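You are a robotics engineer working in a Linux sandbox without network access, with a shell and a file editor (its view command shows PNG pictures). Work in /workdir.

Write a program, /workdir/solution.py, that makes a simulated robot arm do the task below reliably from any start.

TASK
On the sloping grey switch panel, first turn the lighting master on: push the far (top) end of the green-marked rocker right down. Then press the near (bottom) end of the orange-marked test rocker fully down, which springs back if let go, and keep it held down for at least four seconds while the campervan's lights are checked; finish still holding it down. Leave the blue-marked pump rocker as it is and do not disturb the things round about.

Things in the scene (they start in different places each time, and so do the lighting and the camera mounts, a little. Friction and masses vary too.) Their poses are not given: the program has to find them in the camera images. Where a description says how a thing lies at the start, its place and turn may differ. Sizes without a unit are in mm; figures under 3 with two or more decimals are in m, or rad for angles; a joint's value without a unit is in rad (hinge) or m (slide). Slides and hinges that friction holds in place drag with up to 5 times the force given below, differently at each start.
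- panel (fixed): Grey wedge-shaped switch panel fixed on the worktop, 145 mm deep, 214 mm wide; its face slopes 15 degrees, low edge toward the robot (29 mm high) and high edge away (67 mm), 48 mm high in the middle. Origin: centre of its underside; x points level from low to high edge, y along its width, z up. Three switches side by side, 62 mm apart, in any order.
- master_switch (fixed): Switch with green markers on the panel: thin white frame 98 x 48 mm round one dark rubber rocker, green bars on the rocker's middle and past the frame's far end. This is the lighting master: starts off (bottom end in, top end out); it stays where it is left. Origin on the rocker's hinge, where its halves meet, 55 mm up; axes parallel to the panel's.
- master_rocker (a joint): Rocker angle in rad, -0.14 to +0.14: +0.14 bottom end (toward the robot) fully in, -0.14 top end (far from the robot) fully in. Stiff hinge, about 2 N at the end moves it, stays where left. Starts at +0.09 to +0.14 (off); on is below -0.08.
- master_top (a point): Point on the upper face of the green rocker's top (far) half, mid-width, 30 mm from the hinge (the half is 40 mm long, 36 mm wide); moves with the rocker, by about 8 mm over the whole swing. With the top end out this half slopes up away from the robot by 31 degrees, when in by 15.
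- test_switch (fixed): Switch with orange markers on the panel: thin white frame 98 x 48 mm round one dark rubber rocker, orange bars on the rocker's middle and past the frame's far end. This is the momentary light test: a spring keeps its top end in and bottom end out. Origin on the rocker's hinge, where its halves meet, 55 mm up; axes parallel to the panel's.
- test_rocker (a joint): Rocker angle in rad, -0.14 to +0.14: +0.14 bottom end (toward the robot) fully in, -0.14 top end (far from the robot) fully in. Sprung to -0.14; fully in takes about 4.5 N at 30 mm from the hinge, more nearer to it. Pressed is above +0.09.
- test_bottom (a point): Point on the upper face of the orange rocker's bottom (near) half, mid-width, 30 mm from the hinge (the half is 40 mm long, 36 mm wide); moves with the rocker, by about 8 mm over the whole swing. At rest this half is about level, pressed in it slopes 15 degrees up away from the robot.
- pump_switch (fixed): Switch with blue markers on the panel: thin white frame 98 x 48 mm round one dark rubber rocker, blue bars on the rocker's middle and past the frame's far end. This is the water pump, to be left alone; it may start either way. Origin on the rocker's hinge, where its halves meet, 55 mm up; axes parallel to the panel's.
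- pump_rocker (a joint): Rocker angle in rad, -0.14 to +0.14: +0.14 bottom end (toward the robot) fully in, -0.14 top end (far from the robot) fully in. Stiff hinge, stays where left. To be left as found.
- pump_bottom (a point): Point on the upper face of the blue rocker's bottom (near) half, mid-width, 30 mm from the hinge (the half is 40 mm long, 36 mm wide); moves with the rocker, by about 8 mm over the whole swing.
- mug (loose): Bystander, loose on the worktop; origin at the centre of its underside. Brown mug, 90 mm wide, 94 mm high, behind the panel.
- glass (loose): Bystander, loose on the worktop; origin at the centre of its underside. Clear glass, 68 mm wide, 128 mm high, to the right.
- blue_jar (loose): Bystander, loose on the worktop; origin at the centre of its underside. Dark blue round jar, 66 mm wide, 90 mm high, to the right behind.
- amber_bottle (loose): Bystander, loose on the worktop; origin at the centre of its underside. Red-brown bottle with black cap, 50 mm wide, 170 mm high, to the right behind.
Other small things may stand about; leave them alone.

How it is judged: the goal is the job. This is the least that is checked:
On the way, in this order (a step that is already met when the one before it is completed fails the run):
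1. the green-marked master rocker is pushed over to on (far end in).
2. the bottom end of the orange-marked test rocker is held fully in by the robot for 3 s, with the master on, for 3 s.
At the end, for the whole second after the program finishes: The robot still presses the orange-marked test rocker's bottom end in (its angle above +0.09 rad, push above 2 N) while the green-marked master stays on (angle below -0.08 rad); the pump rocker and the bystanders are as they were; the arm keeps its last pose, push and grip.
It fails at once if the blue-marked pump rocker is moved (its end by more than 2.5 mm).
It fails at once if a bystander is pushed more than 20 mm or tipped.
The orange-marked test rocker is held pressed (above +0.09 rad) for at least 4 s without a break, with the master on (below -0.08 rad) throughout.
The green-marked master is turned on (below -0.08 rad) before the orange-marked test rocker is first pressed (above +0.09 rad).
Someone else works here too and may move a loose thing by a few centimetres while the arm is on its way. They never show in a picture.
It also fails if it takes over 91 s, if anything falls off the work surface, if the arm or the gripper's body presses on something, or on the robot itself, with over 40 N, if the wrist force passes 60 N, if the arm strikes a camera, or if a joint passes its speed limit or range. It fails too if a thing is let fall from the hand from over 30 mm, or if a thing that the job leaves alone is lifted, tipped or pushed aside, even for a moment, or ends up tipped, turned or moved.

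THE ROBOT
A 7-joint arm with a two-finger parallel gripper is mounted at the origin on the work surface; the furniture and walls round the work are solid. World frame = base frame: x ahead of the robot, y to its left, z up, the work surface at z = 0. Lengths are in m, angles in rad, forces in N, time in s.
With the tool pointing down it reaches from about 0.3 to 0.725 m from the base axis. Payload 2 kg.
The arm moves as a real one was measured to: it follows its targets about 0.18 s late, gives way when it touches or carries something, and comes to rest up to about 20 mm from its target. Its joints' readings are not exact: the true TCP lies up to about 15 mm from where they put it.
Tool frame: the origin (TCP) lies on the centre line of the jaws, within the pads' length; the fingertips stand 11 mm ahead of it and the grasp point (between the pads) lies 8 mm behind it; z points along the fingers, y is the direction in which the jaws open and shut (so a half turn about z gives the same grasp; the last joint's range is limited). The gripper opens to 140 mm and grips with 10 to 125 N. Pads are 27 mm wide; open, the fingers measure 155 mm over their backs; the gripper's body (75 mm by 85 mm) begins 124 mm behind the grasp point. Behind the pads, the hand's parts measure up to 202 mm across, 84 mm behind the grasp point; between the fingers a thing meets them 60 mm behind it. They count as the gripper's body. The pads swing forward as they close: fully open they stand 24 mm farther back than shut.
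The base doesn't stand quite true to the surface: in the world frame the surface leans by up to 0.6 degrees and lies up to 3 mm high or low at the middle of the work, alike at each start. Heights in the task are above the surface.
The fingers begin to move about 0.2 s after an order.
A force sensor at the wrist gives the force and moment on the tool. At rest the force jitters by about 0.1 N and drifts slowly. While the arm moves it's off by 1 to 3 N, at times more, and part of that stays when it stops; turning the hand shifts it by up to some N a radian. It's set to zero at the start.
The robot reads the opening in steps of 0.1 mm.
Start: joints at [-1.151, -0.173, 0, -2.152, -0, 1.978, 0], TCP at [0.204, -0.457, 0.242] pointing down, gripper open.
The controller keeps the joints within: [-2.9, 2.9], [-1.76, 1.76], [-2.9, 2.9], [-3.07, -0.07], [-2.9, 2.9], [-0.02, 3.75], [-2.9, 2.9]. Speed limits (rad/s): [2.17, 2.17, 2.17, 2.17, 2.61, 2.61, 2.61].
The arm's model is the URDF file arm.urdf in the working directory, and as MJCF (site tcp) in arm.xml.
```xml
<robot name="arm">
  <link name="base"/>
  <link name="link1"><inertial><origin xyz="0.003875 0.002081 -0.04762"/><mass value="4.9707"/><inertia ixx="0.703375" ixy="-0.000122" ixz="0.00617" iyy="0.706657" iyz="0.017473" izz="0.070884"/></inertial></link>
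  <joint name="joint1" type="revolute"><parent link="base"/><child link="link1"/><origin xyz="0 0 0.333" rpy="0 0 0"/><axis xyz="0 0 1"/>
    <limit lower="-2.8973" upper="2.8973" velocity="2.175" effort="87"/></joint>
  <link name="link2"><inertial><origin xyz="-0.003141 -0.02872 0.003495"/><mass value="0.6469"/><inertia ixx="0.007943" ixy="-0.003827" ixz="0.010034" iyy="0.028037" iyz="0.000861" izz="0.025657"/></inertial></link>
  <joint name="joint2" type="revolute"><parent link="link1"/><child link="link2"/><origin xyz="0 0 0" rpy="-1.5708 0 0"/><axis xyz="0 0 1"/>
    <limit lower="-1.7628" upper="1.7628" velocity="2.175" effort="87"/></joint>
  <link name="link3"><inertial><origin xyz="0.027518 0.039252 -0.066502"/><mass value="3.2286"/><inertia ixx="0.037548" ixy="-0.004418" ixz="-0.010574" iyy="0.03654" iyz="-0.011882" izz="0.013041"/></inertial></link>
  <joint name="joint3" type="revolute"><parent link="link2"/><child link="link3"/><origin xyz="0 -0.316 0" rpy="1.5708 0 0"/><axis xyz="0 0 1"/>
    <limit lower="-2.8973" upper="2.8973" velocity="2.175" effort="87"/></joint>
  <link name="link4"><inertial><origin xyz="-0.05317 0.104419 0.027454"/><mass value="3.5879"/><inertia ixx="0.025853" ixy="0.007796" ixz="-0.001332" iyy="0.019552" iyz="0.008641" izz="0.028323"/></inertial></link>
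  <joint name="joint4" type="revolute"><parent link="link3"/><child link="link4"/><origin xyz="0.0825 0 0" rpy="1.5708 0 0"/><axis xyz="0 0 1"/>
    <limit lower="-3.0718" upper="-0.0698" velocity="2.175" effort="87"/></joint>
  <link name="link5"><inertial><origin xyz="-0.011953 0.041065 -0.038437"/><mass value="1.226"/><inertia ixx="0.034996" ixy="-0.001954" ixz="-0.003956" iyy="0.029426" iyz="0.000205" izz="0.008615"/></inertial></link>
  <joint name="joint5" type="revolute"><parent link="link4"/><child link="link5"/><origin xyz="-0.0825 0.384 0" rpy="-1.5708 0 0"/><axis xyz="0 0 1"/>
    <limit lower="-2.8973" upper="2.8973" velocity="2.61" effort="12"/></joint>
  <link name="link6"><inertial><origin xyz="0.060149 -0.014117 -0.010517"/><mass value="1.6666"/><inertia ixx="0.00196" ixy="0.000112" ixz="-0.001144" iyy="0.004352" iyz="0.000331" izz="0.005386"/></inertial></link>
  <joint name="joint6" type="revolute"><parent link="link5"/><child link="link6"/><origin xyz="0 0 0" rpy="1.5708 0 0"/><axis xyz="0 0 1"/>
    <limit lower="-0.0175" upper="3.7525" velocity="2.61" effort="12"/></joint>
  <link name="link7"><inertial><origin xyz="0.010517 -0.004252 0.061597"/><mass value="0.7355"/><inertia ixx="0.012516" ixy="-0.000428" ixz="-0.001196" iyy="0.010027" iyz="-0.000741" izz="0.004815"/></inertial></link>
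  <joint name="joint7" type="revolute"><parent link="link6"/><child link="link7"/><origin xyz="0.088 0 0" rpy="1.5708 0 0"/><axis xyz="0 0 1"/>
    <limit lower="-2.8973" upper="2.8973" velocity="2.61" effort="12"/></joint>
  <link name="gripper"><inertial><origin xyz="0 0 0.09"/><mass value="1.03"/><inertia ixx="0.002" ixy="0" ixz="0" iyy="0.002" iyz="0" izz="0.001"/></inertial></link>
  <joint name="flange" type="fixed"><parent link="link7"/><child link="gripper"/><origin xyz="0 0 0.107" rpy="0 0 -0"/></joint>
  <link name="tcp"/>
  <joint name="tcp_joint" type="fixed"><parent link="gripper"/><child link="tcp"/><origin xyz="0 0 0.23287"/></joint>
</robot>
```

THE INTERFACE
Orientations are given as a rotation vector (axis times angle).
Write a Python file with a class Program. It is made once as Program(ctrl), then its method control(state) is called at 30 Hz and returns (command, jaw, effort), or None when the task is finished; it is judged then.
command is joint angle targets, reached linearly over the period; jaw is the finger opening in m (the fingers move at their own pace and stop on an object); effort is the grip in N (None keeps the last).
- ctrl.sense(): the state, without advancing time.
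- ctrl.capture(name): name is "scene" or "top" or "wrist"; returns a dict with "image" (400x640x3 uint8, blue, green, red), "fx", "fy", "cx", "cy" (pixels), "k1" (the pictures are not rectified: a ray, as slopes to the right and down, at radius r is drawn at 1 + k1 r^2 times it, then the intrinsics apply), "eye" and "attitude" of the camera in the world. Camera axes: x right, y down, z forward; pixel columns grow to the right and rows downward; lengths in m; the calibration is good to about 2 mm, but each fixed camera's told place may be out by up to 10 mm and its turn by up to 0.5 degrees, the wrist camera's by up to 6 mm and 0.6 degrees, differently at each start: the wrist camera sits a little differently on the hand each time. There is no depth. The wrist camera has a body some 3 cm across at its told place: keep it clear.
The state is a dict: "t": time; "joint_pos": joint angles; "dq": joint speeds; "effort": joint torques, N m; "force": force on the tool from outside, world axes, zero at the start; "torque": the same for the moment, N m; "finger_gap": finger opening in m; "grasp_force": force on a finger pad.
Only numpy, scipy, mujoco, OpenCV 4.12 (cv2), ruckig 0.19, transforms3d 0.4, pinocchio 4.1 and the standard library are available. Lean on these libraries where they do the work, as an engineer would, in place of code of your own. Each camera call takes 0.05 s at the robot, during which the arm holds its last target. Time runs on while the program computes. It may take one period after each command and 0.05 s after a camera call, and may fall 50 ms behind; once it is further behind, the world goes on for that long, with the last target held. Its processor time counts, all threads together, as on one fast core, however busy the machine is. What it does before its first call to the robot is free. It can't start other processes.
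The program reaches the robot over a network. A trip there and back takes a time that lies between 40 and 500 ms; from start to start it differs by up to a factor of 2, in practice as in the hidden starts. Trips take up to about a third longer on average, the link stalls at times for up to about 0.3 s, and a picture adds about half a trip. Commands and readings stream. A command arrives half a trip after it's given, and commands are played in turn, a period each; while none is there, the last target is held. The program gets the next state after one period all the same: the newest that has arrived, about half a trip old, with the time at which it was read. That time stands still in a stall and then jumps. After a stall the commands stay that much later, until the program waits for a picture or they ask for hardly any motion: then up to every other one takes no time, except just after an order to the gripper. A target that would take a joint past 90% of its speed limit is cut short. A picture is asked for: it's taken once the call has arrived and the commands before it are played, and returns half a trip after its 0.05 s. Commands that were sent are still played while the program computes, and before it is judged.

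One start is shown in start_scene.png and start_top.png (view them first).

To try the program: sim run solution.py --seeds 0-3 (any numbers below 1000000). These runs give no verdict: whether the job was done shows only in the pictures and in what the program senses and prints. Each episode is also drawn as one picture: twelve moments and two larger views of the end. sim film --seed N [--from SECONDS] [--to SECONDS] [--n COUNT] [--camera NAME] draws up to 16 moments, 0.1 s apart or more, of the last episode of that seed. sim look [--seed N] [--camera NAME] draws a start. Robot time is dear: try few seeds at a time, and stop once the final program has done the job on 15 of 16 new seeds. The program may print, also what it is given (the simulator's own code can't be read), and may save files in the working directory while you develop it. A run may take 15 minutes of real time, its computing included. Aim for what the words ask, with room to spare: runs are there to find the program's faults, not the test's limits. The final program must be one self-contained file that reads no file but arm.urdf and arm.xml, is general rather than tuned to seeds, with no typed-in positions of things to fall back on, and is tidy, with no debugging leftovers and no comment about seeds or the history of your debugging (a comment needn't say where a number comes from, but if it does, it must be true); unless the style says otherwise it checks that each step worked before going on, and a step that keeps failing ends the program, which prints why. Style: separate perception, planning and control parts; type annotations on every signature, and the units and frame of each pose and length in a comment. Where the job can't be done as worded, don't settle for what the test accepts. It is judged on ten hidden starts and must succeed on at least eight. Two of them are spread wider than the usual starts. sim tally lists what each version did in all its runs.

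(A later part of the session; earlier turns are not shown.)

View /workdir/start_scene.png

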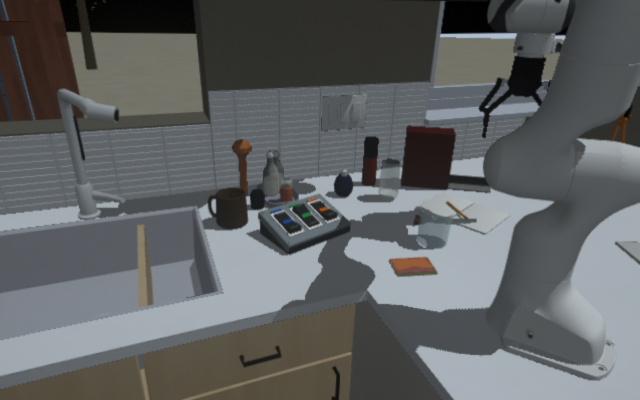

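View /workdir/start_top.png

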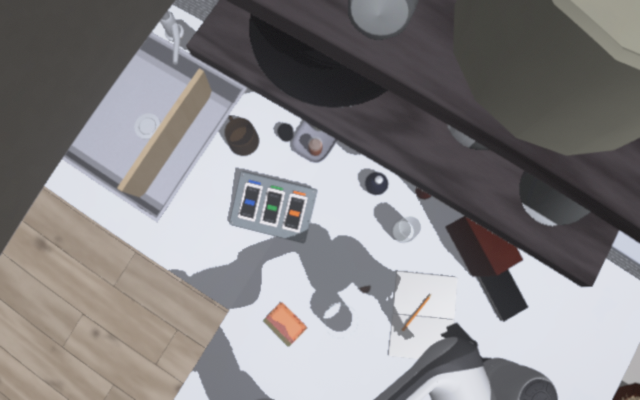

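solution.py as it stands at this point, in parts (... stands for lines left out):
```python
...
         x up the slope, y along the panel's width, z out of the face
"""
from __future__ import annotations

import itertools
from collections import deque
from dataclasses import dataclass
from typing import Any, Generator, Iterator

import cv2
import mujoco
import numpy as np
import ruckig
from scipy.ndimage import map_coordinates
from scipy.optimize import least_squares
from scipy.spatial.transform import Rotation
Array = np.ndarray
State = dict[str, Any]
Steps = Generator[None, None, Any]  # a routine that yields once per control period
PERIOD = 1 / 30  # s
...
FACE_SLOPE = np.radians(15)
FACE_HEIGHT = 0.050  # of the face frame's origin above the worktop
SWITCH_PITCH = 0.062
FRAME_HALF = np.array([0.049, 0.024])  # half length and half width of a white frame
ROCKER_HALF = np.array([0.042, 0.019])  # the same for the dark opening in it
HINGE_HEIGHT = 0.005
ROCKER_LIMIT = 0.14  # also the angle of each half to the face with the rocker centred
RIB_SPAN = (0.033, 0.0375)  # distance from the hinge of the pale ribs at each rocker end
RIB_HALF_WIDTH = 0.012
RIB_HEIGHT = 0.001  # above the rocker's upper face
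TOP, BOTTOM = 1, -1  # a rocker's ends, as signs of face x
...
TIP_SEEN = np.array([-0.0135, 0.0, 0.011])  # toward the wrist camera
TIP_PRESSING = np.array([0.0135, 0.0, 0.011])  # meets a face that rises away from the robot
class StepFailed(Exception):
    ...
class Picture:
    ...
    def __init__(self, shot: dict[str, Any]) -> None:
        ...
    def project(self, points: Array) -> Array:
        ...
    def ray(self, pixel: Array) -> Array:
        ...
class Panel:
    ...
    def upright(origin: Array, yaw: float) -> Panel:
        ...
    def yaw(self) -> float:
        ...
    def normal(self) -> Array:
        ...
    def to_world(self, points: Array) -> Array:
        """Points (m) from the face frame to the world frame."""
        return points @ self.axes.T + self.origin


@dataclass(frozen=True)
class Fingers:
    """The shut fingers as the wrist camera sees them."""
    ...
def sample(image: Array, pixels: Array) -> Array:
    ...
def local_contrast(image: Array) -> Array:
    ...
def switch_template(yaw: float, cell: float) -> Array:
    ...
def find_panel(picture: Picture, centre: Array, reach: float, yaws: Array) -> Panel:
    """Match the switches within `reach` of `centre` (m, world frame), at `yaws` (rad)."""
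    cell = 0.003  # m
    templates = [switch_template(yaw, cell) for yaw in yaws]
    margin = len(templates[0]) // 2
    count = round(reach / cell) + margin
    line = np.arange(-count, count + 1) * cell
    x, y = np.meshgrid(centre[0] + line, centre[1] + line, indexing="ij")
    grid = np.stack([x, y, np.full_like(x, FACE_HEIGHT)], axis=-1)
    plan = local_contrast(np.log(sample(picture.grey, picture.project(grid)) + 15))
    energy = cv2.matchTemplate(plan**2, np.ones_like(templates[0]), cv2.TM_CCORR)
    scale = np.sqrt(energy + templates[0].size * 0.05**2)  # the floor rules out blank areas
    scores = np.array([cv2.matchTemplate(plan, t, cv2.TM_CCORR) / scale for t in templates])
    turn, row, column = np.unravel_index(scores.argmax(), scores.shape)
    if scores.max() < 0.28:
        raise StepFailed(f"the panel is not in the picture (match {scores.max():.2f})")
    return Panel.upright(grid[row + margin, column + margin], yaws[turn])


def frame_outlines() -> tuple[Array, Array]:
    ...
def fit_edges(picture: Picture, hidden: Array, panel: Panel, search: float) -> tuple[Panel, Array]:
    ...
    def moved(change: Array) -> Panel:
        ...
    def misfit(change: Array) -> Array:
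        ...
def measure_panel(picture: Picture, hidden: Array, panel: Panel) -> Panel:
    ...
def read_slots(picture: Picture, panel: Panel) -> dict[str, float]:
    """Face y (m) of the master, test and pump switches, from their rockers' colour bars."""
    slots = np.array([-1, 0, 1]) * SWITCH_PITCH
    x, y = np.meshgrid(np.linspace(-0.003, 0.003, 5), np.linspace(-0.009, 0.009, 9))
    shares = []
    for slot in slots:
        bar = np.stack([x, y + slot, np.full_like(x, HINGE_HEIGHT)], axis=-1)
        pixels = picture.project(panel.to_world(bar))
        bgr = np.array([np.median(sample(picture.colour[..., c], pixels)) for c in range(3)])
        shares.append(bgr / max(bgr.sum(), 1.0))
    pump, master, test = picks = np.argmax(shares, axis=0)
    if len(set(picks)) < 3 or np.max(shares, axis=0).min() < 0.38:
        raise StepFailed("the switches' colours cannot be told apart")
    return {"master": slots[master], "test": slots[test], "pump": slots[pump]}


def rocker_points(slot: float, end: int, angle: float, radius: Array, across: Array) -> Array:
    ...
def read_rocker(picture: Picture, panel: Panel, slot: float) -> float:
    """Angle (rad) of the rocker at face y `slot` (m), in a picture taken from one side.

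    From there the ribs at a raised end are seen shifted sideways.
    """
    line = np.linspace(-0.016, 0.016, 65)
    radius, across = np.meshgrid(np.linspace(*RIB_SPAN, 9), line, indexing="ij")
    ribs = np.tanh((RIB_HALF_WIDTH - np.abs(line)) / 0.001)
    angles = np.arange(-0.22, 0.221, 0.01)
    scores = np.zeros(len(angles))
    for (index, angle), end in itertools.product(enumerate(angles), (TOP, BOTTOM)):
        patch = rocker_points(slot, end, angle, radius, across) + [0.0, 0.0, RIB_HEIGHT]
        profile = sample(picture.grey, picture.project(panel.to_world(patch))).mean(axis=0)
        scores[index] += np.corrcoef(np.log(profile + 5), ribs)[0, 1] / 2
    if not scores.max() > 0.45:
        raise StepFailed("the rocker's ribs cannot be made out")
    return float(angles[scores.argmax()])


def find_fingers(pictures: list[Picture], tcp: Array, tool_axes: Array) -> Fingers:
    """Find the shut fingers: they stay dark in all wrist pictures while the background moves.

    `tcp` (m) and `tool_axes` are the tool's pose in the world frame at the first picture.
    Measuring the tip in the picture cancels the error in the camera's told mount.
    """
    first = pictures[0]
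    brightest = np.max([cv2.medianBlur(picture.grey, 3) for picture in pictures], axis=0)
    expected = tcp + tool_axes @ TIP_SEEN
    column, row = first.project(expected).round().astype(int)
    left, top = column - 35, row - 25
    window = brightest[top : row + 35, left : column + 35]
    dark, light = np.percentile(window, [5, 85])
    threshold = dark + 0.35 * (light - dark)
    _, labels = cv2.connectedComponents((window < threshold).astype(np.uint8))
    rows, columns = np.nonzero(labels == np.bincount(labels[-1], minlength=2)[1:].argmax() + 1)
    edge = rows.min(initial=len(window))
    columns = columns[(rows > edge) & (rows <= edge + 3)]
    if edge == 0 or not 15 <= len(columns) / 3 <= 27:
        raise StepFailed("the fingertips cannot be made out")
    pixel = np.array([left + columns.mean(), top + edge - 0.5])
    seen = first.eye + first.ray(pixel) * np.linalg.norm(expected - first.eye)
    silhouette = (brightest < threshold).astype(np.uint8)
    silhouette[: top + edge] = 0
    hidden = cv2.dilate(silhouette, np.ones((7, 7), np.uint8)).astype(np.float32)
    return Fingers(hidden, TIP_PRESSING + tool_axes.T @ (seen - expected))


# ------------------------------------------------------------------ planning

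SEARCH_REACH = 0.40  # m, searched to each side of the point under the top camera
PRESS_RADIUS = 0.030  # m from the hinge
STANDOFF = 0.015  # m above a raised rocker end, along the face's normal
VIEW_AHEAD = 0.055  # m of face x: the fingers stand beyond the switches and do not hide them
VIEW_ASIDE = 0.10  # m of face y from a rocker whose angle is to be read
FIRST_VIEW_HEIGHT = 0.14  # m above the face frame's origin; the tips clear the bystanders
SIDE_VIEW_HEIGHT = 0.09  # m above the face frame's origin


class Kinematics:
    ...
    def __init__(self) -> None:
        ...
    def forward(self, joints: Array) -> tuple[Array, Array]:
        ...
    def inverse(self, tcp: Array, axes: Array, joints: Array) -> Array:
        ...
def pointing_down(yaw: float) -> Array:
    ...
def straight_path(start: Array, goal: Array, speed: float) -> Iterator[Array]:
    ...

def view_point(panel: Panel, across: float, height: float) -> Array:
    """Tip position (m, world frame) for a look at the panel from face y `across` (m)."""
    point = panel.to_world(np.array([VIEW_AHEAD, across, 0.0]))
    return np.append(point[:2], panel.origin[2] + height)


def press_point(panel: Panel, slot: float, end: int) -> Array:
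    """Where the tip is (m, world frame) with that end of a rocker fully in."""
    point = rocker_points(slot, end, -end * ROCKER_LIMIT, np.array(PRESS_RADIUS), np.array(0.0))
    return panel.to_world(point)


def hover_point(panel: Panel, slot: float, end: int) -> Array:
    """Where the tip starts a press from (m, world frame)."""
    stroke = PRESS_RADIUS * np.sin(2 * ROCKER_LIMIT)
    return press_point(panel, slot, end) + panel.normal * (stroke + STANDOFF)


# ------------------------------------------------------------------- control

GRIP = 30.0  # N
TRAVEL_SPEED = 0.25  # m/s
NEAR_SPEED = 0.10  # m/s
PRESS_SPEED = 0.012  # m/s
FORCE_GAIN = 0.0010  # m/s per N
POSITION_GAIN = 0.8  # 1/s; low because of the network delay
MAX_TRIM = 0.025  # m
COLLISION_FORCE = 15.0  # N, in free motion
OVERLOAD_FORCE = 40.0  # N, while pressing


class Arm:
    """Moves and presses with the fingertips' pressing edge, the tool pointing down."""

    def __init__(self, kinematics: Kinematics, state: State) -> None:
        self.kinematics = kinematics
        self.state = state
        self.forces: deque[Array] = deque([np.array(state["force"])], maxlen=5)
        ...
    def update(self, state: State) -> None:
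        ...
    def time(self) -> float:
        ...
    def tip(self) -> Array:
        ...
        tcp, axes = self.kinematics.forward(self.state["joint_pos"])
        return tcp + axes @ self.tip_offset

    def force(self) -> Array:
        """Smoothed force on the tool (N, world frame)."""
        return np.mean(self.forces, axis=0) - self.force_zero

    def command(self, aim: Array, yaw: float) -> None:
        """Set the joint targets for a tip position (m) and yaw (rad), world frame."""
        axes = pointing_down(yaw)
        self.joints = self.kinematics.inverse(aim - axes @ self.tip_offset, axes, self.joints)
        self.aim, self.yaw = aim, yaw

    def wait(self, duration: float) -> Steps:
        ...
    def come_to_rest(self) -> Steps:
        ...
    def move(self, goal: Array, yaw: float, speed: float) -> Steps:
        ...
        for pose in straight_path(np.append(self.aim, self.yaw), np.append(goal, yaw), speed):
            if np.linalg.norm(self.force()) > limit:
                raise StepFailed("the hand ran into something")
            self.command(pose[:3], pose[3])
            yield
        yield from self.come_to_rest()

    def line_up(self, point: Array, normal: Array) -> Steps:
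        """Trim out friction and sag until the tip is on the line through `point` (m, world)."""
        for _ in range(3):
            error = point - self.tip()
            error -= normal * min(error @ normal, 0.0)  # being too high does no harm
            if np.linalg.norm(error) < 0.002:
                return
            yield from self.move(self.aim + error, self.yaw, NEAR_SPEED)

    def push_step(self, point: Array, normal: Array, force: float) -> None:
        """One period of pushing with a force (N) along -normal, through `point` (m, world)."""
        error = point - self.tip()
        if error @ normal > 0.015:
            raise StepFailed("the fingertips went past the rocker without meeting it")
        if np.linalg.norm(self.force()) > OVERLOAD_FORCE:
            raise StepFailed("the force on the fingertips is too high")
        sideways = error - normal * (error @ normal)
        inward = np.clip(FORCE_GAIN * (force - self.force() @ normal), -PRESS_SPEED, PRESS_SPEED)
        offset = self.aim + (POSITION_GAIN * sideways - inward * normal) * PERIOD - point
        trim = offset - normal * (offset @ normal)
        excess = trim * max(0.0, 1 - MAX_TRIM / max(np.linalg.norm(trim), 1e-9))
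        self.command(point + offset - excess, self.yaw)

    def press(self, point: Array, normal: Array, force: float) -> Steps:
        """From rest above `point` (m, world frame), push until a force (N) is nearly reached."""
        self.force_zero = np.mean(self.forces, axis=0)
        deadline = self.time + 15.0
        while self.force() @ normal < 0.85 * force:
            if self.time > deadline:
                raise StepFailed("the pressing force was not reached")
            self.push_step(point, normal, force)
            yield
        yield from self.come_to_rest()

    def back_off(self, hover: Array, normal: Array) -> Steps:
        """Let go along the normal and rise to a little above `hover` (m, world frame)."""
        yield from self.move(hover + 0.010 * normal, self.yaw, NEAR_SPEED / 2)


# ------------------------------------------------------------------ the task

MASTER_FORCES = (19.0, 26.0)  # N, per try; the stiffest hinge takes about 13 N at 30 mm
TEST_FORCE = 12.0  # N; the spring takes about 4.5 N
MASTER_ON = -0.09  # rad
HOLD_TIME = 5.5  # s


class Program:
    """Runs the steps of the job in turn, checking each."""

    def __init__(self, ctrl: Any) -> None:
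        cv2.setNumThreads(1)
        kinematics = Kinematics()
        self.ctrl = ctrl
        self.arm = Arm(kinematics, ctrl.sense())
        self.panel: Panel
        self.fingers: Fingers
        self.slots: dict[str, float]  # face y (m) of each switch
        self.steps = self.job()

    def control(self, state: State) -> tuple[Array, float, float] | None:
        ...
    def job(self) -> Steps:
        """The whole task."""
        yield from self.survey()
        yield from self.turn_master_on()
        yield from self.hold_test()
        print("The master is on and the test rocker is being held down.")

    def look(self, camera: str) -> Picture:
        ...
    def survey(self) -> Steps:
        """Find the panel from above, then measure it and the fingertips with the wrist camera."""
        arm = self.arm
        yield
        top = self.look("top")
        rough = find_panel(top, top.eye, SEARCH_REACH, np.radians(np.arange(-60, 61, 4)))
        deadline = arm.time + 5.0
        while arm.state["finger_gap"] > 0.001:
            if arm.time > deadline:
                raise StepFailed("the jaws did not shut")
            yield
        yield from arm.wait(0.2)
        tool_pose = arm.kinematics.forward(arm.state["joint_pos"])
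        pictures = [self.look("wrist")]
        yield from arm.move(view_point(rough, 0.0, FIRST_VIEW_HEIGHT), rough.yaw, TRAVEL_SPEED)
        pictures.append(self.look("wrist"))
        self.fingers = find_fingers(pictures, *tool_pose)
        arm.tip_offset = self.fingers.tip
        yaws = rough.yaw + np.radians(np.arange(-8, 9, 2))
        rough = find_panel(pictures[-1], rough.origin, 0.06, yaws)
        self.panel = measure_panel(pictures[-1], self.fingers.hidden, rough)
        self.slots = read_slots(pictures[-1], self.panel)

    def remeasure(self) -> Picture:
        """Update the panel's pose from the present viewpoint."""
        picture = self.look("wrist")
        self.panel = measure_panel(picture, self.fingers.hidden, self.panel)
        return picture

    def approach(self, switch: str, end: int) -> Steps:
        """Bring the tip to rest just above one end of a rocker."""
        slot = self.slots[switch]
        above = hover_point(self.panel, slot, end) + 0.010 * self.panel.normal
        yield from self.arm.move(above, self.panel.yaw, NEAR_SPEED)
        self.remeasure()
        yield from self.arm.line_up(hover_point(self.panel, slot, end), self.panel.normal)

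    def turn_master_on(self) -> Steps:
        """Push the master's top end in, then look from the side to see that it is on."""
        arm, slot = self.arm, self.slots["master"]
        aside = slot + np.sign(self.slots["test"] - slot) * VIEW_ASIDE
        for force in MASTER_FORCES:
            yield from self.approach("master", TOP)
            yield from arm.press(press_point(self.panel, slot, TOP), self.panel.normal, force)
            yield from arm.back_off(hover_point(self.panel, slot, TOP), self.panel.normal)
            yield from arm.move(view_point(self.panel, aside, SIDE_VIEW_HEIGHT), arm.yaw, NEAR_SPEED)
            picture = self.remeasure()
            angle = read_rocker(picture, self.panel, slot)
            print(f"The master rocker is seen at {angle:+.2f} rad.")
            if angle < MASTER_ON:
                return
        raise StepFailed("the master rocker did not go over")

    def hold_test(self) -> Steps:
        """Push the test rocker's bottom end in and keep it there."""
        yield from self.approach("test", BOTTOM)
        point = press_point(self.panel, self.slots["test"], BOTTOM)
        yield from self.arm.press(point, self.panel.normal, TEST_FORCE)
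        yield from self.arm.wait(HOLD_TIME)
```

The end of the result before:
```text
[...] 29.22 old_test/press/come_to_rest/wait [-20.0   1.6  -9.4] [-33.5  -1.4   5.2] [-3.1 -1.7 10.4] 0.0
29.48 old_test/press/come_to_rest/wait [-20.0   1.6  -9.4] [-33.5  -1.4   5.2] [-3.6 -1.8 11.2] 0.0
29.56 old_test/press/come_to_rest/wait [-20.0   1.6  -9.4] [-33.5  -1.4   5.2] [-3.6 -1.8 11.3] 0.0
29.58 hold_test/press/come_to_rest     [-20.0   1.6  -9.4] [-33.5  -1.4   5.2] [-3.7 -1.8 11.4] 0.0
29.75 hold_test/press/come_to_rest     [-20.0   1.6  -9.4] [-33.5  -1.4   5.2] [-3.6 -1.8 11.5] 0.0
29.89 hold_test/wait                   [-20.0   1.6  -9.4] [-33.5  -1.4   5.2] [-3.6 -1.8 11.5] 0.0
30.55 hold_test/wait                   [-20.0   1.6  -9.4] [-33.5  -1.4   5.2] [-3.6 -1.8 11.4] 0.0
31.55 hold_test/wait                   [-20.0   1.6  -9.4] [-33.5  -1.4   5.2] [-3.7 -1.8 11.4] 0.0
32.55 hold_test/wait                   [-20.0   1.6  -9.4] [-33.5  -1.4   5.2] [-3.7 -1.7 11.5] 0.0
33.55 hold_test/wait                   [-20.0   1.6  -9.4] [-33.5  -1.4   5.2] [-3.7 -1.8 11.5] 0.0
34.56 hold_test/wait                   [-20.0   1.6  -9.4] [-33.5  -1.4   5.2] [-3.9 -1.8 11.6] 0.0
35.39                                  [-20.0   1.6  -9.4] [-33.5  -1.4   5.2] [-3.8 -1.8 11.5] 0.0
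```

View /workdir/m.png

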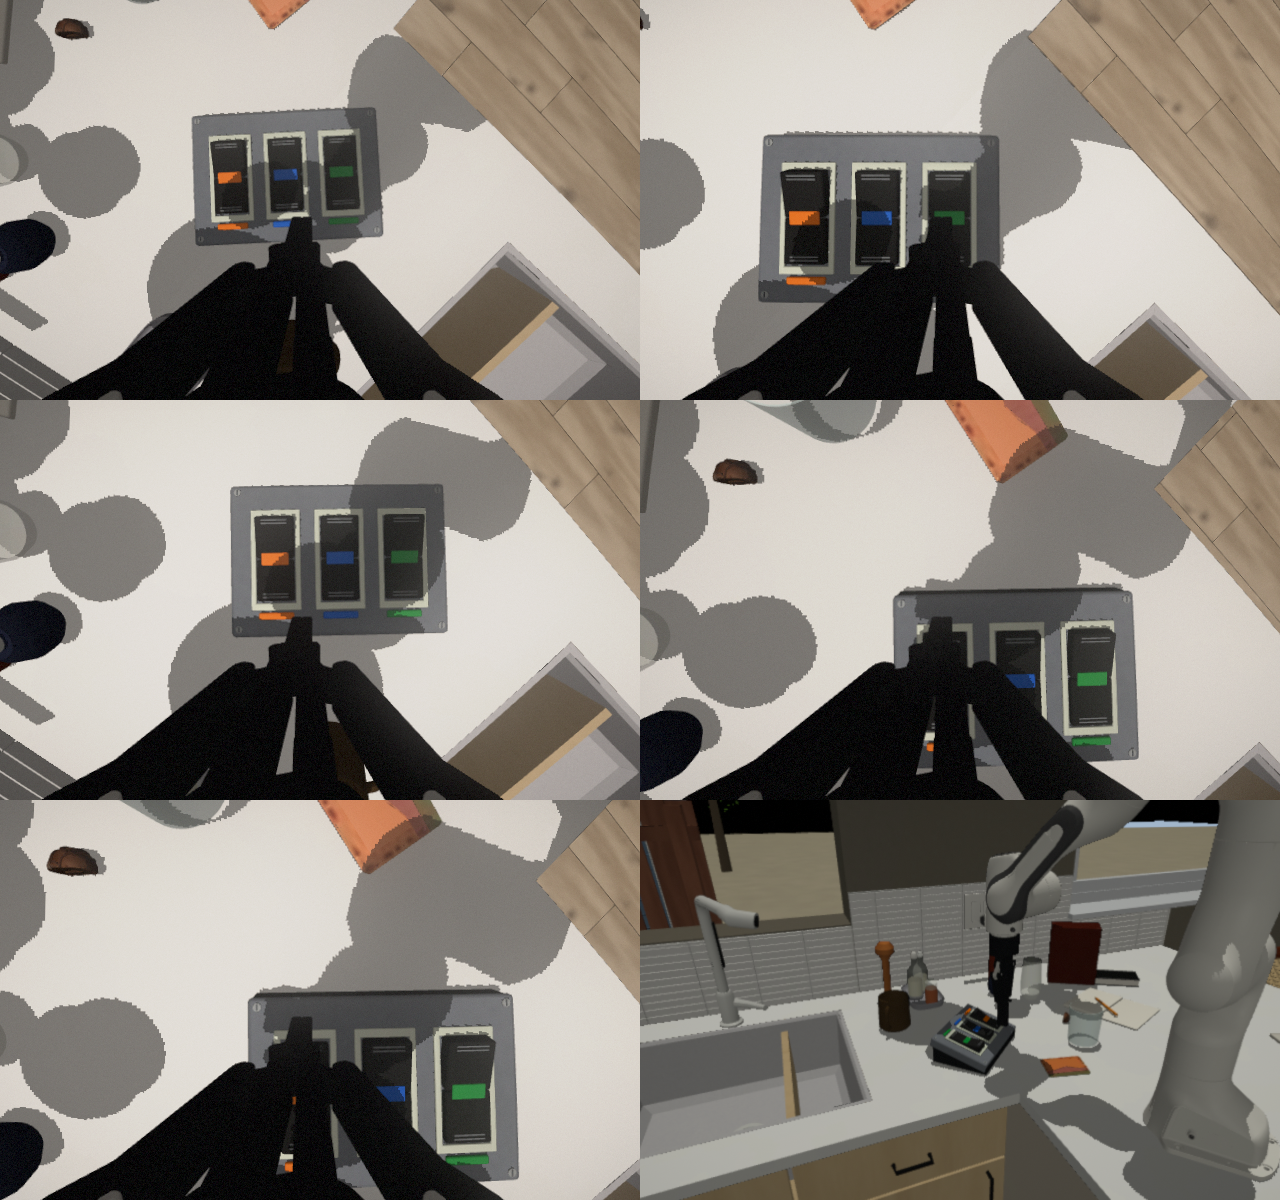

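```bash
cd /workdir; python3 - <<'E'
s=open('solution.py').read()
def rep(a,b):
    global s
    assert s.count(a)==1,a
    s=s.replace(a,b)
rep('''        return points @ self.axes.T + self.origin
''','''        return points @ self.axes.T + self.origin

    def to_face(self, points: Array) -> Array:
        """Points (m) from the world frame to the face frame."""
        return (points - self.origin) @ self.axes
''')
rep('PRESS_RADIUS = 0.030','PRESS_RADIUS = 0.029')
rep('''STANDOFF = 0.015  # m above a raised rocker end, along the face's normal
''','''HOVER_HEIGHT = 0.033  # m along the normal above a rocker end that is in; out is 8 mm higher
PASSING_HEIGHT = 0.048  # the same, for the ends of moves across the switches
''')
a=s.index('def press_point');b=s.index('# ------------------------------------------------------------------- control')
s=s[:a]+'''def press_point(panel: Panel, slot: float, end: int, height: float = 0.0) -> Array:
    """The tip (m, world frame) at `height` (m) along the normal above a fully pressed end."""
    point = rocker_points(slot, end, -end * ROCKER_LIMIT, np.array(PRESS_RADIUS), np.array(0.0))
    return panel.to_world(point) + height * panel.normal


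'''+s[b:]
rep('''MAX_TRIM = 0.025  # m
''','''MAX_TRIM = 0.025  # m, of the command to the side of the line of a press
CONTACT_FORCE = 3.0  # N
CONTACT_SLACK = 0.003  # m of sideways error let be in contact, where friction holds the tip
''')
rep('''    def command(self, aim''','''    def set_tip_offset(self, offset: Array) -> None:
        """Use another tip (m, tool frame) without moving the arm."""
        self.aim = self.aim + pointing_down(self.yaw) @ (offset - self.tip_offset)
        self.tip_offset = offset

    def command(self, aim''')
rep('arm.tip_offset = self.fingers.tip','arm.set_tip_offset(self.fingers.tip)')
a=s.index('    def line_up');b=s.index('    def press(self')
s=s[:a]+'''    def line_up(self, point: Array, normal: Array) -> Steps:
        """Move to `point` (m, world frame), trimming out friction and sag across `normal`."""
        for _ in range(3):
            yield from self.move(self.aim + point - self.tip(), self.yaw, NEAR_SPEED)
            miss = np.linalg.norm(sideways(point - self.tip(), normal))
            if miss < 0.003:
                return
        if miss > 0.008:
            raise StepFailed("the fingertips do not settle over the rocker")

    def push_step(self, point: Array, normal: Array, force: float) -> None:
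        """One period of pushing with a force (N) along -normal, through `point` (m, world)."""
        error, felt = point - self.tip(), self.force() @ normal
        if error @ normal > 0.015:
            raise StepFailed("the fingertips went past the rocker without meeting it")
        if np.linalg.norm(self.force()) > OVERLOAD_FORCE:
            raise StepFailed("the force on the fingertips is too high")
        drift = sideways(error, normal)
        if felt > CONTACT_FORCE:
            drift = excess(drift, CONTACT_SLACK)
        inward = np.clip(FORCE_GAIN * (force - felt), -PRESS_SPEED, PRESS_SPEED)
        aim = self.aim + (POSITION_GAIN * drift - inward * normal) * PERIOD
        self.command(aim - excess(sideways(aim - point, normal), MAX_TRIM), self.yaw)

'''+s[b:]
rep('''class Arm:''','''def sideways(vector: Array, normal: Array) -> Array:
    """The part of a vector at right angles to a unit normal."""
    return vector - normal * (vector @ normal)


def excess(vector: Array, length: float) -> Array:
    """The part of a vector that reaches beyond a length."""
    return vector * (1 - length / max(np.linalg.norm(vector), length))


class Arm:''')
a=s.index('    def back_off');b=s.index('# ------------------------------------------------------------------ the task')
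s=s[:a]+'''    def hold(self, normal: Array, least_force: float, duration: float) -> Steps:
        """Keep the targets for a time (s), checking the push (N) against a world-frame normal."""
        end = self.time + duration
        while self.time < end:
            if self.force() @ normal < least_force:
                raise StepFailed("the push on the rocker was lost")
            yield


'''+s[b:]
rep('''MASTER_FORCES = (19.0, 26.0)  # N, per try; the stiffest hinge takes about 13 N at 30 mm
TEST_FORCE = 12.0  # N; the spring takes about 4.5 N
''','''MASTER_FORCES = (20.0, 27.0)  # N, per try; the stiffest hinge takes about 14 N at this radius
TEST_FORCES = (12.0, 16.0)  # N, per try; the spring takes about 4.5 N
HELD_FORCE = 6.5  # N, the least that counts as holding
HELD_TOLERANCE = np.array([0.010, 0.010, 0.004])  # m, face frame, about the pressed position
''')
rep('''        self.steps = self.job()
''','''        self.pressed_height: float  # face z (m) that the tip reads on a rocker end that is in
        self.steps = self.job()
''')
rep('''        yield from self.turn_master_on()
        yield from self.hold_test()
        print("The master is on and the test rocker is being held down.")
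''','''        yield from self.attempt("turning the master on", self.turn_master_on, MASTER_FORCES)
        yield from self.attempt("holding the test rocker", self.hold_test, TEST_FORCES)
        print("The master is on and the test rocker is being held down.")

    def attempt(self, name: str, step: Callable[[float], Steps], forces: Sequence[float]) -> Steps:
        """Try a pressing step with each force (N) in turn until it works."""
        for force in forces:
            try:
                yield from step(force)
                return
            except StepFailed as failure:
                print(f"A try at {name} failed: {failure}.")
            yield from self.back_off()
        raise StepFailed(f"{name} keeps failing")
''')
rep('Any, Generator, Iterator','Any, Callable, Generator, Iterator, Sequence')
a=s.index('    def remeasure')
s=s[:a]+'''    def remeasure(self) -> Picture:
        """Update the panel's pose from the present viewpoint; a poor picture leaves it as it is."""
        picture = self.look("wrist")
        try:
            self.panel = measure_panel(picture, self.fingers.hidden, self.panel)
        except StepFailed as failure:
            print(f"Keeping the panel's last measured pose: {failure}.")
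        return picture

    def press_rocker(self, slot: float, end: int, force: float) -> Steps:
        """Push one end of the rocker at face y `slot` (m) with a force (N), and stay there."""
        above = press_point(self.panel, slot, end, PASSING_HEIGHT)
        yield from self.arm.move(above, self.panel.yaw, NEAR_SPEED)
        self.remeasure()
        normal = self.panel.normal
        yield from self.arm.line_up(press_point(self.panel, slot, end, HOVER_HEIGHT), normal)
        yield from self.arm.press(press_point(self.panel, slot, end), normal, force)

    def back_off(self) -> Steps:
        """Rise along the face's normal to the height for moving across the switches."""
        tip = self.panel.to_face(self.arm.tip())
        tip[2] = max(tip[2], HINGE_HEIGHT + PASSING_HEIGHT)
        yield from self.arm.move(self.panel.to_world(tip), self.arm.yaw, NEAR_SPEED / 2)

    def turn_master_on(self, force: float) -> Steps:
        """Push the master's top end in with a force (N), then look from the side at its angle."""
        arm, slot = self.arm, self.slots["master"]
        yield from self.press_rocker(slot, TOP, force)
        self.remeasure()
        self.pressed_height = self.panel.to_face(arm.tip())[2]
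        yield from self.back_off()
        aside = slot + np.sign(self.slots["test"] - slot) * VIEW_ASIDE
        yield from arm.move(view_point(self.panel, aside, SIDE_VIEW_HEIGHT), arm.yaw, NEAR_SPEED)
        picture = self.remeasure()
        angle = read_rocker(picture, self.panel, slot)
        print(f"The master rocker is seen at {angle:+.2f} rad.")
        if angle > MASTER_ON:
            raise StepFailed("the rocker did not go over")

    def hold_test(self, force: float) -> Steps:
        """Push the test rocker's bottom end in with a force (N) and keep it there."""
        slot = self.slots["test"]
        yield from self.press_rocker(slot, BOTTOM, force)
        self.remeasure()
        miss = self.panel.to_face(self.arm.tip()) - [-PRESS_RADIUS, slot, self.pressed_height]
        print(f"The fingertips are {np.round(miss * 1000, 1)} mm from the pressed position.")
        if np.any(np.abs(miss) > HELD_TOLERANCE):
            raise StepFailed("the fingertips are not on the pressed rocker")
        yield from self.arm.hold(self.panel.normal, HELD_FORCE, HOLD_TIME)
'''
open('solution.py','w').write(s)
E
cat > summ.py <<'E'
from solution import *
import solution as S, pickle,sys,glob
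np.set_printoptions(precision=1,suppress=True,linewidth=200,floatmode='fixed')
rows=[]
for f in sorted(glob.glob('d/r*.pkl'))[-int(sys.argv[1]):]:
    D=pickle.load(open(f,'rb'));tr=[r for r in D['tr'] if r['pan'] is not None];sl=D['slots']
    if not tr: print(f,'no panel');continue
    loc=np.array([(r['tip']-r['pan'][0])@r['pan'][1] for r in tr])*1000;F=np.array([r['f']@r['pan'][1] for r in tr]);ph=[r['ph'] for r in tr]
    pan=Panel(*tr[0]['pan']);print(f,pan.origin*1000,round(np.degrees(pan.yaw)),{k:round(v/.062) for k,v in sl.items()},'tip',(D['tip']-TIP_PRESSING)*1000)
    near=abs(loc[:,1]-sl['pump']*1000)<30
    hold=np.array([p.endswith('/hold') for p in ph])
    for nm,key in(('master','turn_master_on'),('test','hold_test')):
        m=np.array([key in p and 'rocker/press' in p for p in ph])&(F[:,2]>1.5)&(loc[:,2]<25)
        if m.any():
            L=loc[m]-[0,sl[nm]*1000,0];print('  ',nm,'touch',L[0],'end',L[-1],'F',F[m][-1])
    if hold.any():print('   hold F',F[hold,2].min().round(1),F[hold,2].max().round(1),'move',np.ptp(loc[hold],axis=0),'min h over pump',loc[near,2].min().round() if near.any() else None)
    P=[Picture(p[2]) for p in D['pics'] if p[0]=='wrist'];fi=find_fingers(P[:2],*Kinematics().forward(D['pics'][1][1]['joint_pos']))
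    out=[]
    for c in P[1:]:
        pan=measure_panel(c,fi.hidden,pan);out.append(np.abs(fit_edges(c,fi.hidden,pan,.002)[1][:,:2]).sum(0).astype(int).tolist())
        if c is P[4]: ang={k:round(read_rocker(c,pan,v),2) for k,v in sl.items()}
    print('   inliers',out,ang)
    rows.append(np.hstack([c.colour[60:320,150:470] for c in(P[1],P[3],P[4],P[-1])]).astype('u1'))
cv2.imwrite('m.png',np.vstack(rows))
E
cat solution.py hooks.txt > dev.py; sim run dev.py --seeds 2-6; python3 summ.py 5
```

View /workdir/m.png

```text
seed 2: ran (39.26 s, 0.55 s of it while the program computed)
  peaks (forces smoothed over 0.04 s; joint_speed as a share of its limit): {'wrist_N': 18.35, 'joint_speed': 0.32}
  printed:
    The master rocker is seen at -0.13 rad.
    The fingertips are [-2.3 -0.1 -2.6] mm from the pressed position.
    The master is on and the test rocker is being held down.
    d/r2190769.pkl
seed 3: ran (39.08 s, 0.92 s of it while the program computed)
  peaks (forces smoothed over 0.04 s; joint_speed as a share of its limit): {'wrist_N': 17.94, 'joint_speed': 0.32}
  printed:
    The master rocker is seen at -0.13 rad.
    The fingertips are [-3.  -0.8  0.3] mm from the pressed position.
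    The master is on and the test rocker is being held down.
    d/r2190759.pkl
seed 4: ran (40.48 s, 0.55 s of it while the program computed)
  peaks (forces smoothed over 0.04 s; joint_speed as a share of its limit): {'wrist_N': 17.88, 'joint_speed': 0.34}
  printed:
    The master rocker is seen at -0.13 rad.
    The fingertips are [-3.1  0.6 -0.3] mm from the pressed position.
    The master is on and the test rocker is being held down.
    d/r2190892.pkl
seed 5: ran (39.55 s, 0.47 s of it while the program computed)
  peaks (forces smoothed over 0.04 s; joint_speed as a share of its limit): {'wrist_N': 18.13, 'joint_speed': 0.32}
  printed:
    The master rocker is seen at -0.14 rad.
    The fingertips are [-2.  -0.6 -0.9] mm from the pressed position.
    The master is on and the test rocker is being held down.
    d/r2190781.pkl
seed 6: ran (41.46 s, 0.18 s of it while the program computed)
  peaks (forces smoothed over 0.04 s; joint_speed as a share of its limit): {'wrist_N': 18.33, 'joint_speed': 0.32}
  printed:
    The master rocker is seen at -0.13 rad.
    The fingertips are [-3.9 -0.6  0.4] mm from the pressed position.
    The master is on and the test rocker is being held down.
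    d/r2191876.pkl
seed 2 drawn, picture: /workdir/pics/film_8_2.png
seed 3 drawn, picture: /workdir/pics/film_8_3.png
seed 4 drawn, picture: /workdir/pics/film_8_4.png
seed 5 drawn, picture: /workdir/pics/film_8_5.png
seed 6 drawn, picture: /workdir/pics/film_8_6.png
5 run
d/r2190759.pkl [541.3  -9.0  57.9] -2 {'master': -1, 'test': 0, 'pump': 1} tip [ 0.4 -0.2 -0.1]
   master touch [27.2 -0.5  9.7] end [28.0 -0.5  1.4] F [-1.8  0.6 18.0]
   test touch [-31.7   0.0  11.8] end [-32.6   0.1   2.8] F [-2.2 -0.0 10.9]
   hold F 10.8 11.0 move [0.0 0.0 0.0] min h over pump 60.0
   inliers [[42, 84], [35, 77], [36, 74], [46, 81], [19, 32], [20, 27], [20, 27]] {'master': -0.13, 'test': -0.12, 'pump': 0.1}
d/r2190769.pkl [521.7  41.9  53.8] -9 {'master': 0, 'test': -1, 'pump': 1} tip [ 3.9 -1.4 -1.2]
   master touch [27.2  0.0 15.2] end [28.2  0.0  6.9] F [-2.1 -0.4 18.3]
   test touch [-31.2  -0.1  14.7] end [-32.0   0.2   6.0] F [-2.4 -1.6 11.1]
   hold F 11.0 11.2 move [0.0 0.0 0.0] min h over pump None
   inliers [[46, 84], [28, 68], [31, 67], [47, 79], [20, 37], [21, 31], [21, 31]] {'master': -0.13, 'test': -0.12, 'pump': -0.05}
d/r2190781.pkl [478.1  -6.0  53.0] -8 {'master': 0, 'test': 1, 'pump': -1} tip [-3.8 -1.8  1.2]
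   master touch [29.0  0.7 14.4] end [30.0  0.8  6.1] F [-2.6 -1.7 18.2]
   test touch [-30.5  -0.2  13.8] end [-31.5  -0.1   4.9] F [-1.9 -0.3 10.8]
   hold F 10.6 10.9 move [0.0 0.0 0.0] min h over pump None
   inliers [[39, 83], [27, 71], [30, 73], [46, 80], [20, 34], [20, 32], [20, 33]] {'master': -0.14, 'test': -0.12, 'pump': 0.05}
d/r2190892.pkl [576.6  -1.4  50.9] -29 {'master': 1, 'test': -1, 'pump': 0} tip [-1.7 -0.3  0.5]
   master touch [28.4  0.9 17.0] end [29.3  0.8  8.0] F [-1.3 -2.2 18.0]
   test touch [-31.9   1.4  16.4] end [-32.7   1.4   7.3] F [-3.0 -0.1 10.8]
   hold F 10.5 10.8 move [0.0 0.0 0.0] min h over pump 51.0
   inliers [[42, 75], [31, 64], [33, 69], [48, 83], [23, 28], [22, 31], [22, 31]] {'master': -0.13, 'test': -0.1, 'pump': -0.05}
d/r2191876.pkl [600.2  42.9  60.5] 22 {'master': 0, 'test': -1, 'pump': 1} tip [ 2.5 -1.8 -0.7]
   master touch [26.6 -1.0  8.3] end [27.4 -0.9  0.9] F [-2.6  1.9 18.4]
   test touch [-31.6   0.5  10.0] end [-32.6   0.5   0.7] F [-3.6  1.2 11.3]
   hold F 11.0 11.3 move [0.0 0.0 0.0] min h over pump None
   inliers [[48, 79], [30, 71], [31, 71], [48, 80], [20, 34], [26, 27], [26, 26]] {'master': -0.13, 'test': -0.08, 'pump': 0.1}
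```

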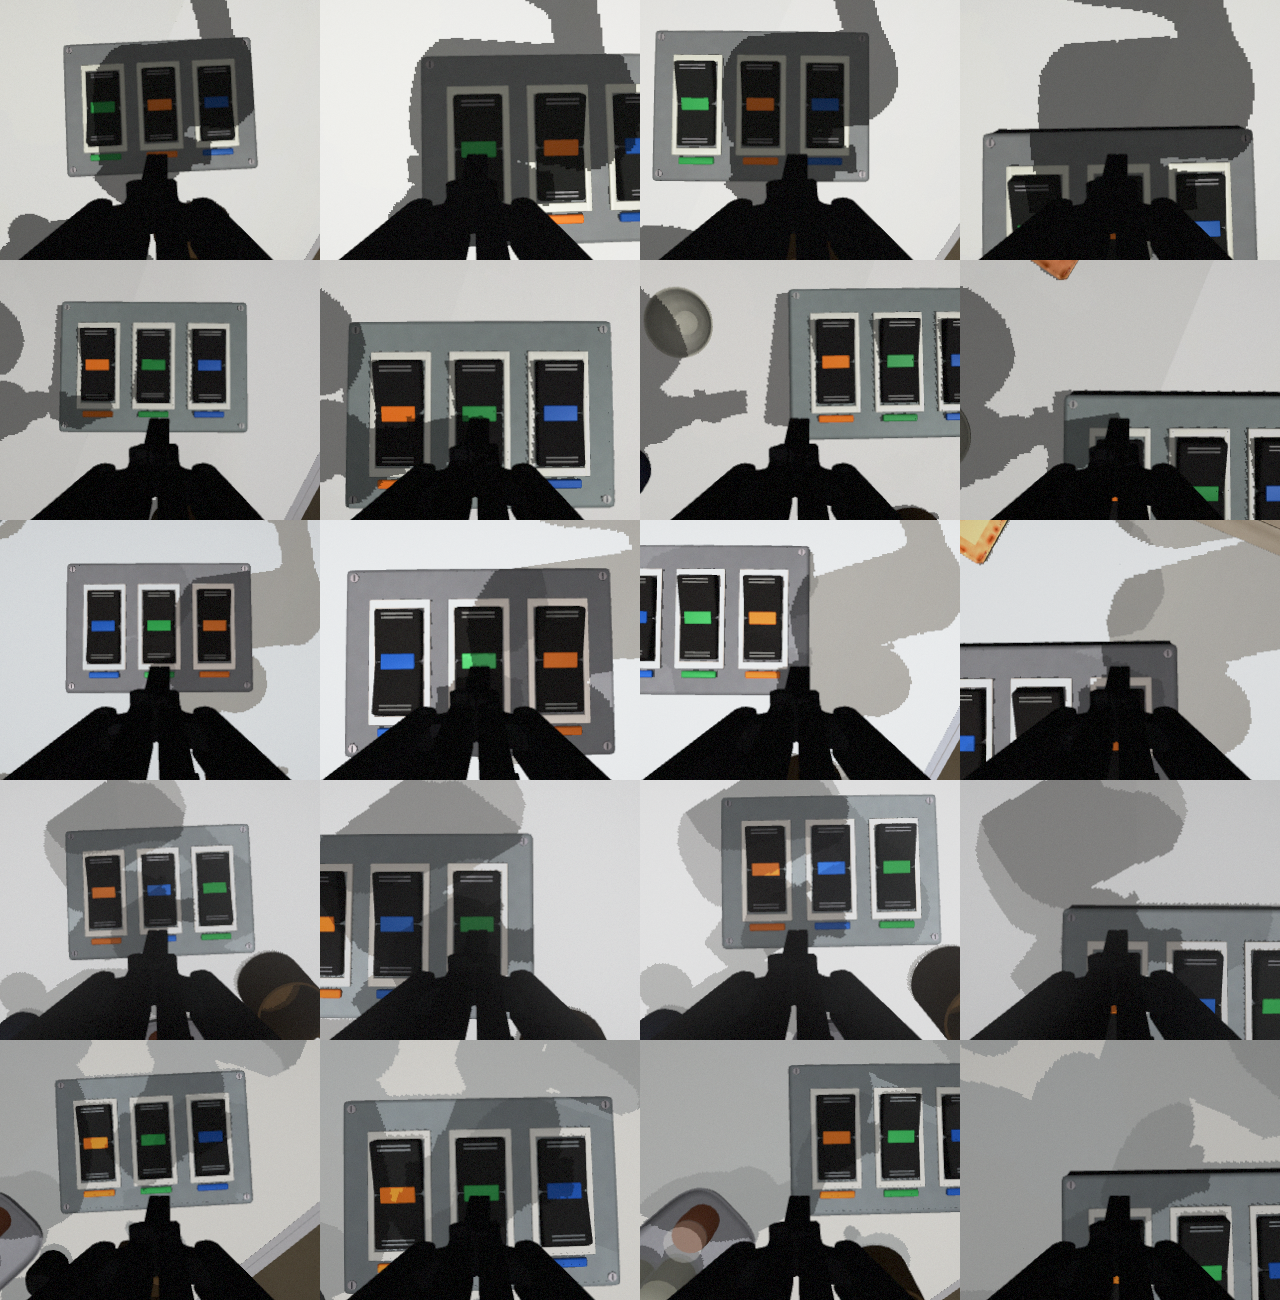

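```bash
cd /workdir; cat > marg.py <<'E'
import pickle,glob,sys,numpy as np
src=open('solution.py').read()
src=src.replace('    if scores.max() < 0.28:','    M.append(("match",round(float(scores.max()),2)))\n    if scores.max() < 0.28:')
src=src.replace('    if not scores.max() > 0.45:','    M.append(("rib",round(float(scores.max()),2),round(float(angles[scores.argmax()]),2)))\n    if not scores.max() > 0.45:')
src=src.replace('    if edge == 0 or','    M.append(("fing",round(len(columns)/3),int(dark),int(light)))\n    if edge == 0 or')
src=src.replace('    if len(set(picks))','    M.append(("col",round(float(np.max(shares,axis=0).min()),2)))\n    if len(set(picks))')
M=[];exec(src)
rng=np.random.default_rng(0)
for f in sorted(glob.glob('d/r*.pkl'))[-int(sys.argv[1]):]:
  D=pickle.load(open(f,'rb'))
  for name,fn in [('as is',lambda i:i),('dark',lambda i:i*.5+rng.normal(0,3,i.shape)),('bright',lambda i:i*1.5+10),('blur',lambda i:cv2.GaussianBlur(i,(0,0),1.))][:int(sys.argv[2])]:
    M.clear();P=[Picture({**p[2],'image':np.clip(fn(p[2]['image'].astype('f4')),0,255)}) for p in D['pics']]
    try:
        r=find_panel(P[0],P[0].eye,.4,np.radians(np.arange(-60,61,4)))
        F=find_fingers(P[1:3],*Kinematics().forward(D['pics'][1][1]['joint_pos']))
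        p=measure_panel(P[2],F.hidden,find_panel(P[2],r.origin,.06,r.yaw+np.radians(np.arange(-8,9,2))));s=read_slots(P[2],p)
        d=(p.origin-r.origin)*1000
        for c in P[3:6]:p=measure_panel(c,F.hidden,p)
        read_rocker(c,p,s['master'])
        print(name,M,s==D['slots'],((F.tip-D['tip'])*1000).round(1),d.round())
    except StepFailed as e:print(name,M,'FAIL',e)
E
python3 marg.py 5 4
```

View /workdir/pics/film_8_4.png

```text
as is [('match', 0.7), ('fing', 21, 7, 168), ('match', 0.44), ('col', 0.56), ('rib', 0.98, -0.13)] True [0. 0. 0.] [ 9. -1.  8.]
dark [('match', 0.69), ('fing', 21, 3, 83), ('match', 0.43), ('col', 0.55), ('rib', 0.97, -0.13)] True [0. 0. 0.] [ 9. -1.  8.]
bright [('match', 0.72), ('fing', 22, 20, 255), ('match', 0.47), ('col', 0.53), ('rib', 0.96, -0.14)] True [ 0.7  0.1 -0.2] [ 8. -1.  9.]
blur [('match', 0.65), ('fing', 21, 7, 150), ('match', 0.47), ('col', 0.56), ('rib', 0.94, -0.14)] True [0. 0. 0.] [ 9. -1.  8.]
as is [('match', 0.73), ('fing', 19, 5, 190), ('match', 0.59), ('col', 0.55), ('rib', 0.98, -0.13)] True [0. 0. 0.] [  7. -10.   4.]
dark [('match', 0.73), ('fing', 19, 2, 94), ('match', 0.59), ('col', 0.56), ('rib', 0.98, -0.13)] True [0. 0. 0.] [  7. -10.   4.]
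bright [('match', 0.75), ('fing', 19, 17, 255), ('match', 0.59), ('col', 0.53), ('rib', 0.95, -0.12)] True [ 0.  -0.2  0. ] [  6. -10.   5.]
blur [('match', 0.68), ('fing', 19, 5, 181), ('match', 0.61), ('col', 0.55), ('rib', 0.93, -0.12)] True [ 0.  -0.2  0. ] [  7. -10.   4.]
as is [('match', 0.74), ('fing', 19, 5, 194), ('match', 0.56), ('col', 0.56), ('rib', 0.95, -0.14)] True [0. 0. 0.] [ 4. -5.  3.]
dark [('match', 0.74), ('fing', 19, 3, 97), ('match', 0.58), ('col', 0.55), ('rib', 0.96, -0.14)] True [ 0.  -0.1  0. ] [ 4. -5.  3.]
bright [('match', 0.71), ('fing', 19, 18, 255), ('match', 0.56), ('col', 0.54), ('rib', 0.82, -0.14)] True [0. 0. 0.] [ 4. -5.  4.]
blur [('match', 0.68), ('fing', 19, 5, 193), ('match', 0.59), ('col', 0.55), ('rib', 0.9, -0.15)] True [0. 0. 0.] [ 4. -5.  3.]
as is [('match', 0.73), ('fing', 19, 27, 169), ('match', 0.63), ('col', 0.52), ('rib', 0.99, -0.13)] True [0. 0. 0.] [ 15. -13.   1.]
dark [('match', 0.73), ('fing', 19, 13, 84), ('match', 0.62), ('col', 0.52), ('rib', 0.99, -0.13)] True [0. 0. 0.] [ 15. -13.   1.]
bright [('match', 0.68), ('fing', 19, 51, 255), ('match', 0.63), ('col', 0.5), ('rib', 0.99, -0.11)] True [0. 0. 0.] [ 15. -13.   3.]
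blur [('match', 0.68), ('fing', 19, 27, 168), ('match', 0.64), ('col', 0.52), ('rib', 0.93, -0.13)] True [-0.   0.1 -0. ] [ 15. -13.   2.]
as is [('match', 0.69), ('fing', 21, 5, 197), ('match', 0.45), ('col', 0.52), ('rib', 0.98, -0.13)] True [0. 0. 0.] [ 9. -4. 11.]
dark [('match', 0.67), ('fing', 21, 2, 97), ('match', 0.45), ('col', 0.52), ('rib', 0.98, -0.13)] True [0. 0. 0.] [ 9. -4. 10.]
bright [('match', 0.7), ('fing', 21, 17, 255), ('match', 0.45), ('col', 0.47), ('rib', 0.98, -0.12)] True [ 0.  -0.1  0. ] [ 9. -4. 11.]
blur [('match', 0.64), ('fing', 20, 5, 184), ('match', 0.49), ('col', 0.52), ('rib', 0.95, -0.15)] True [0. 0. 0.] [ 9. -4. 11.]
```

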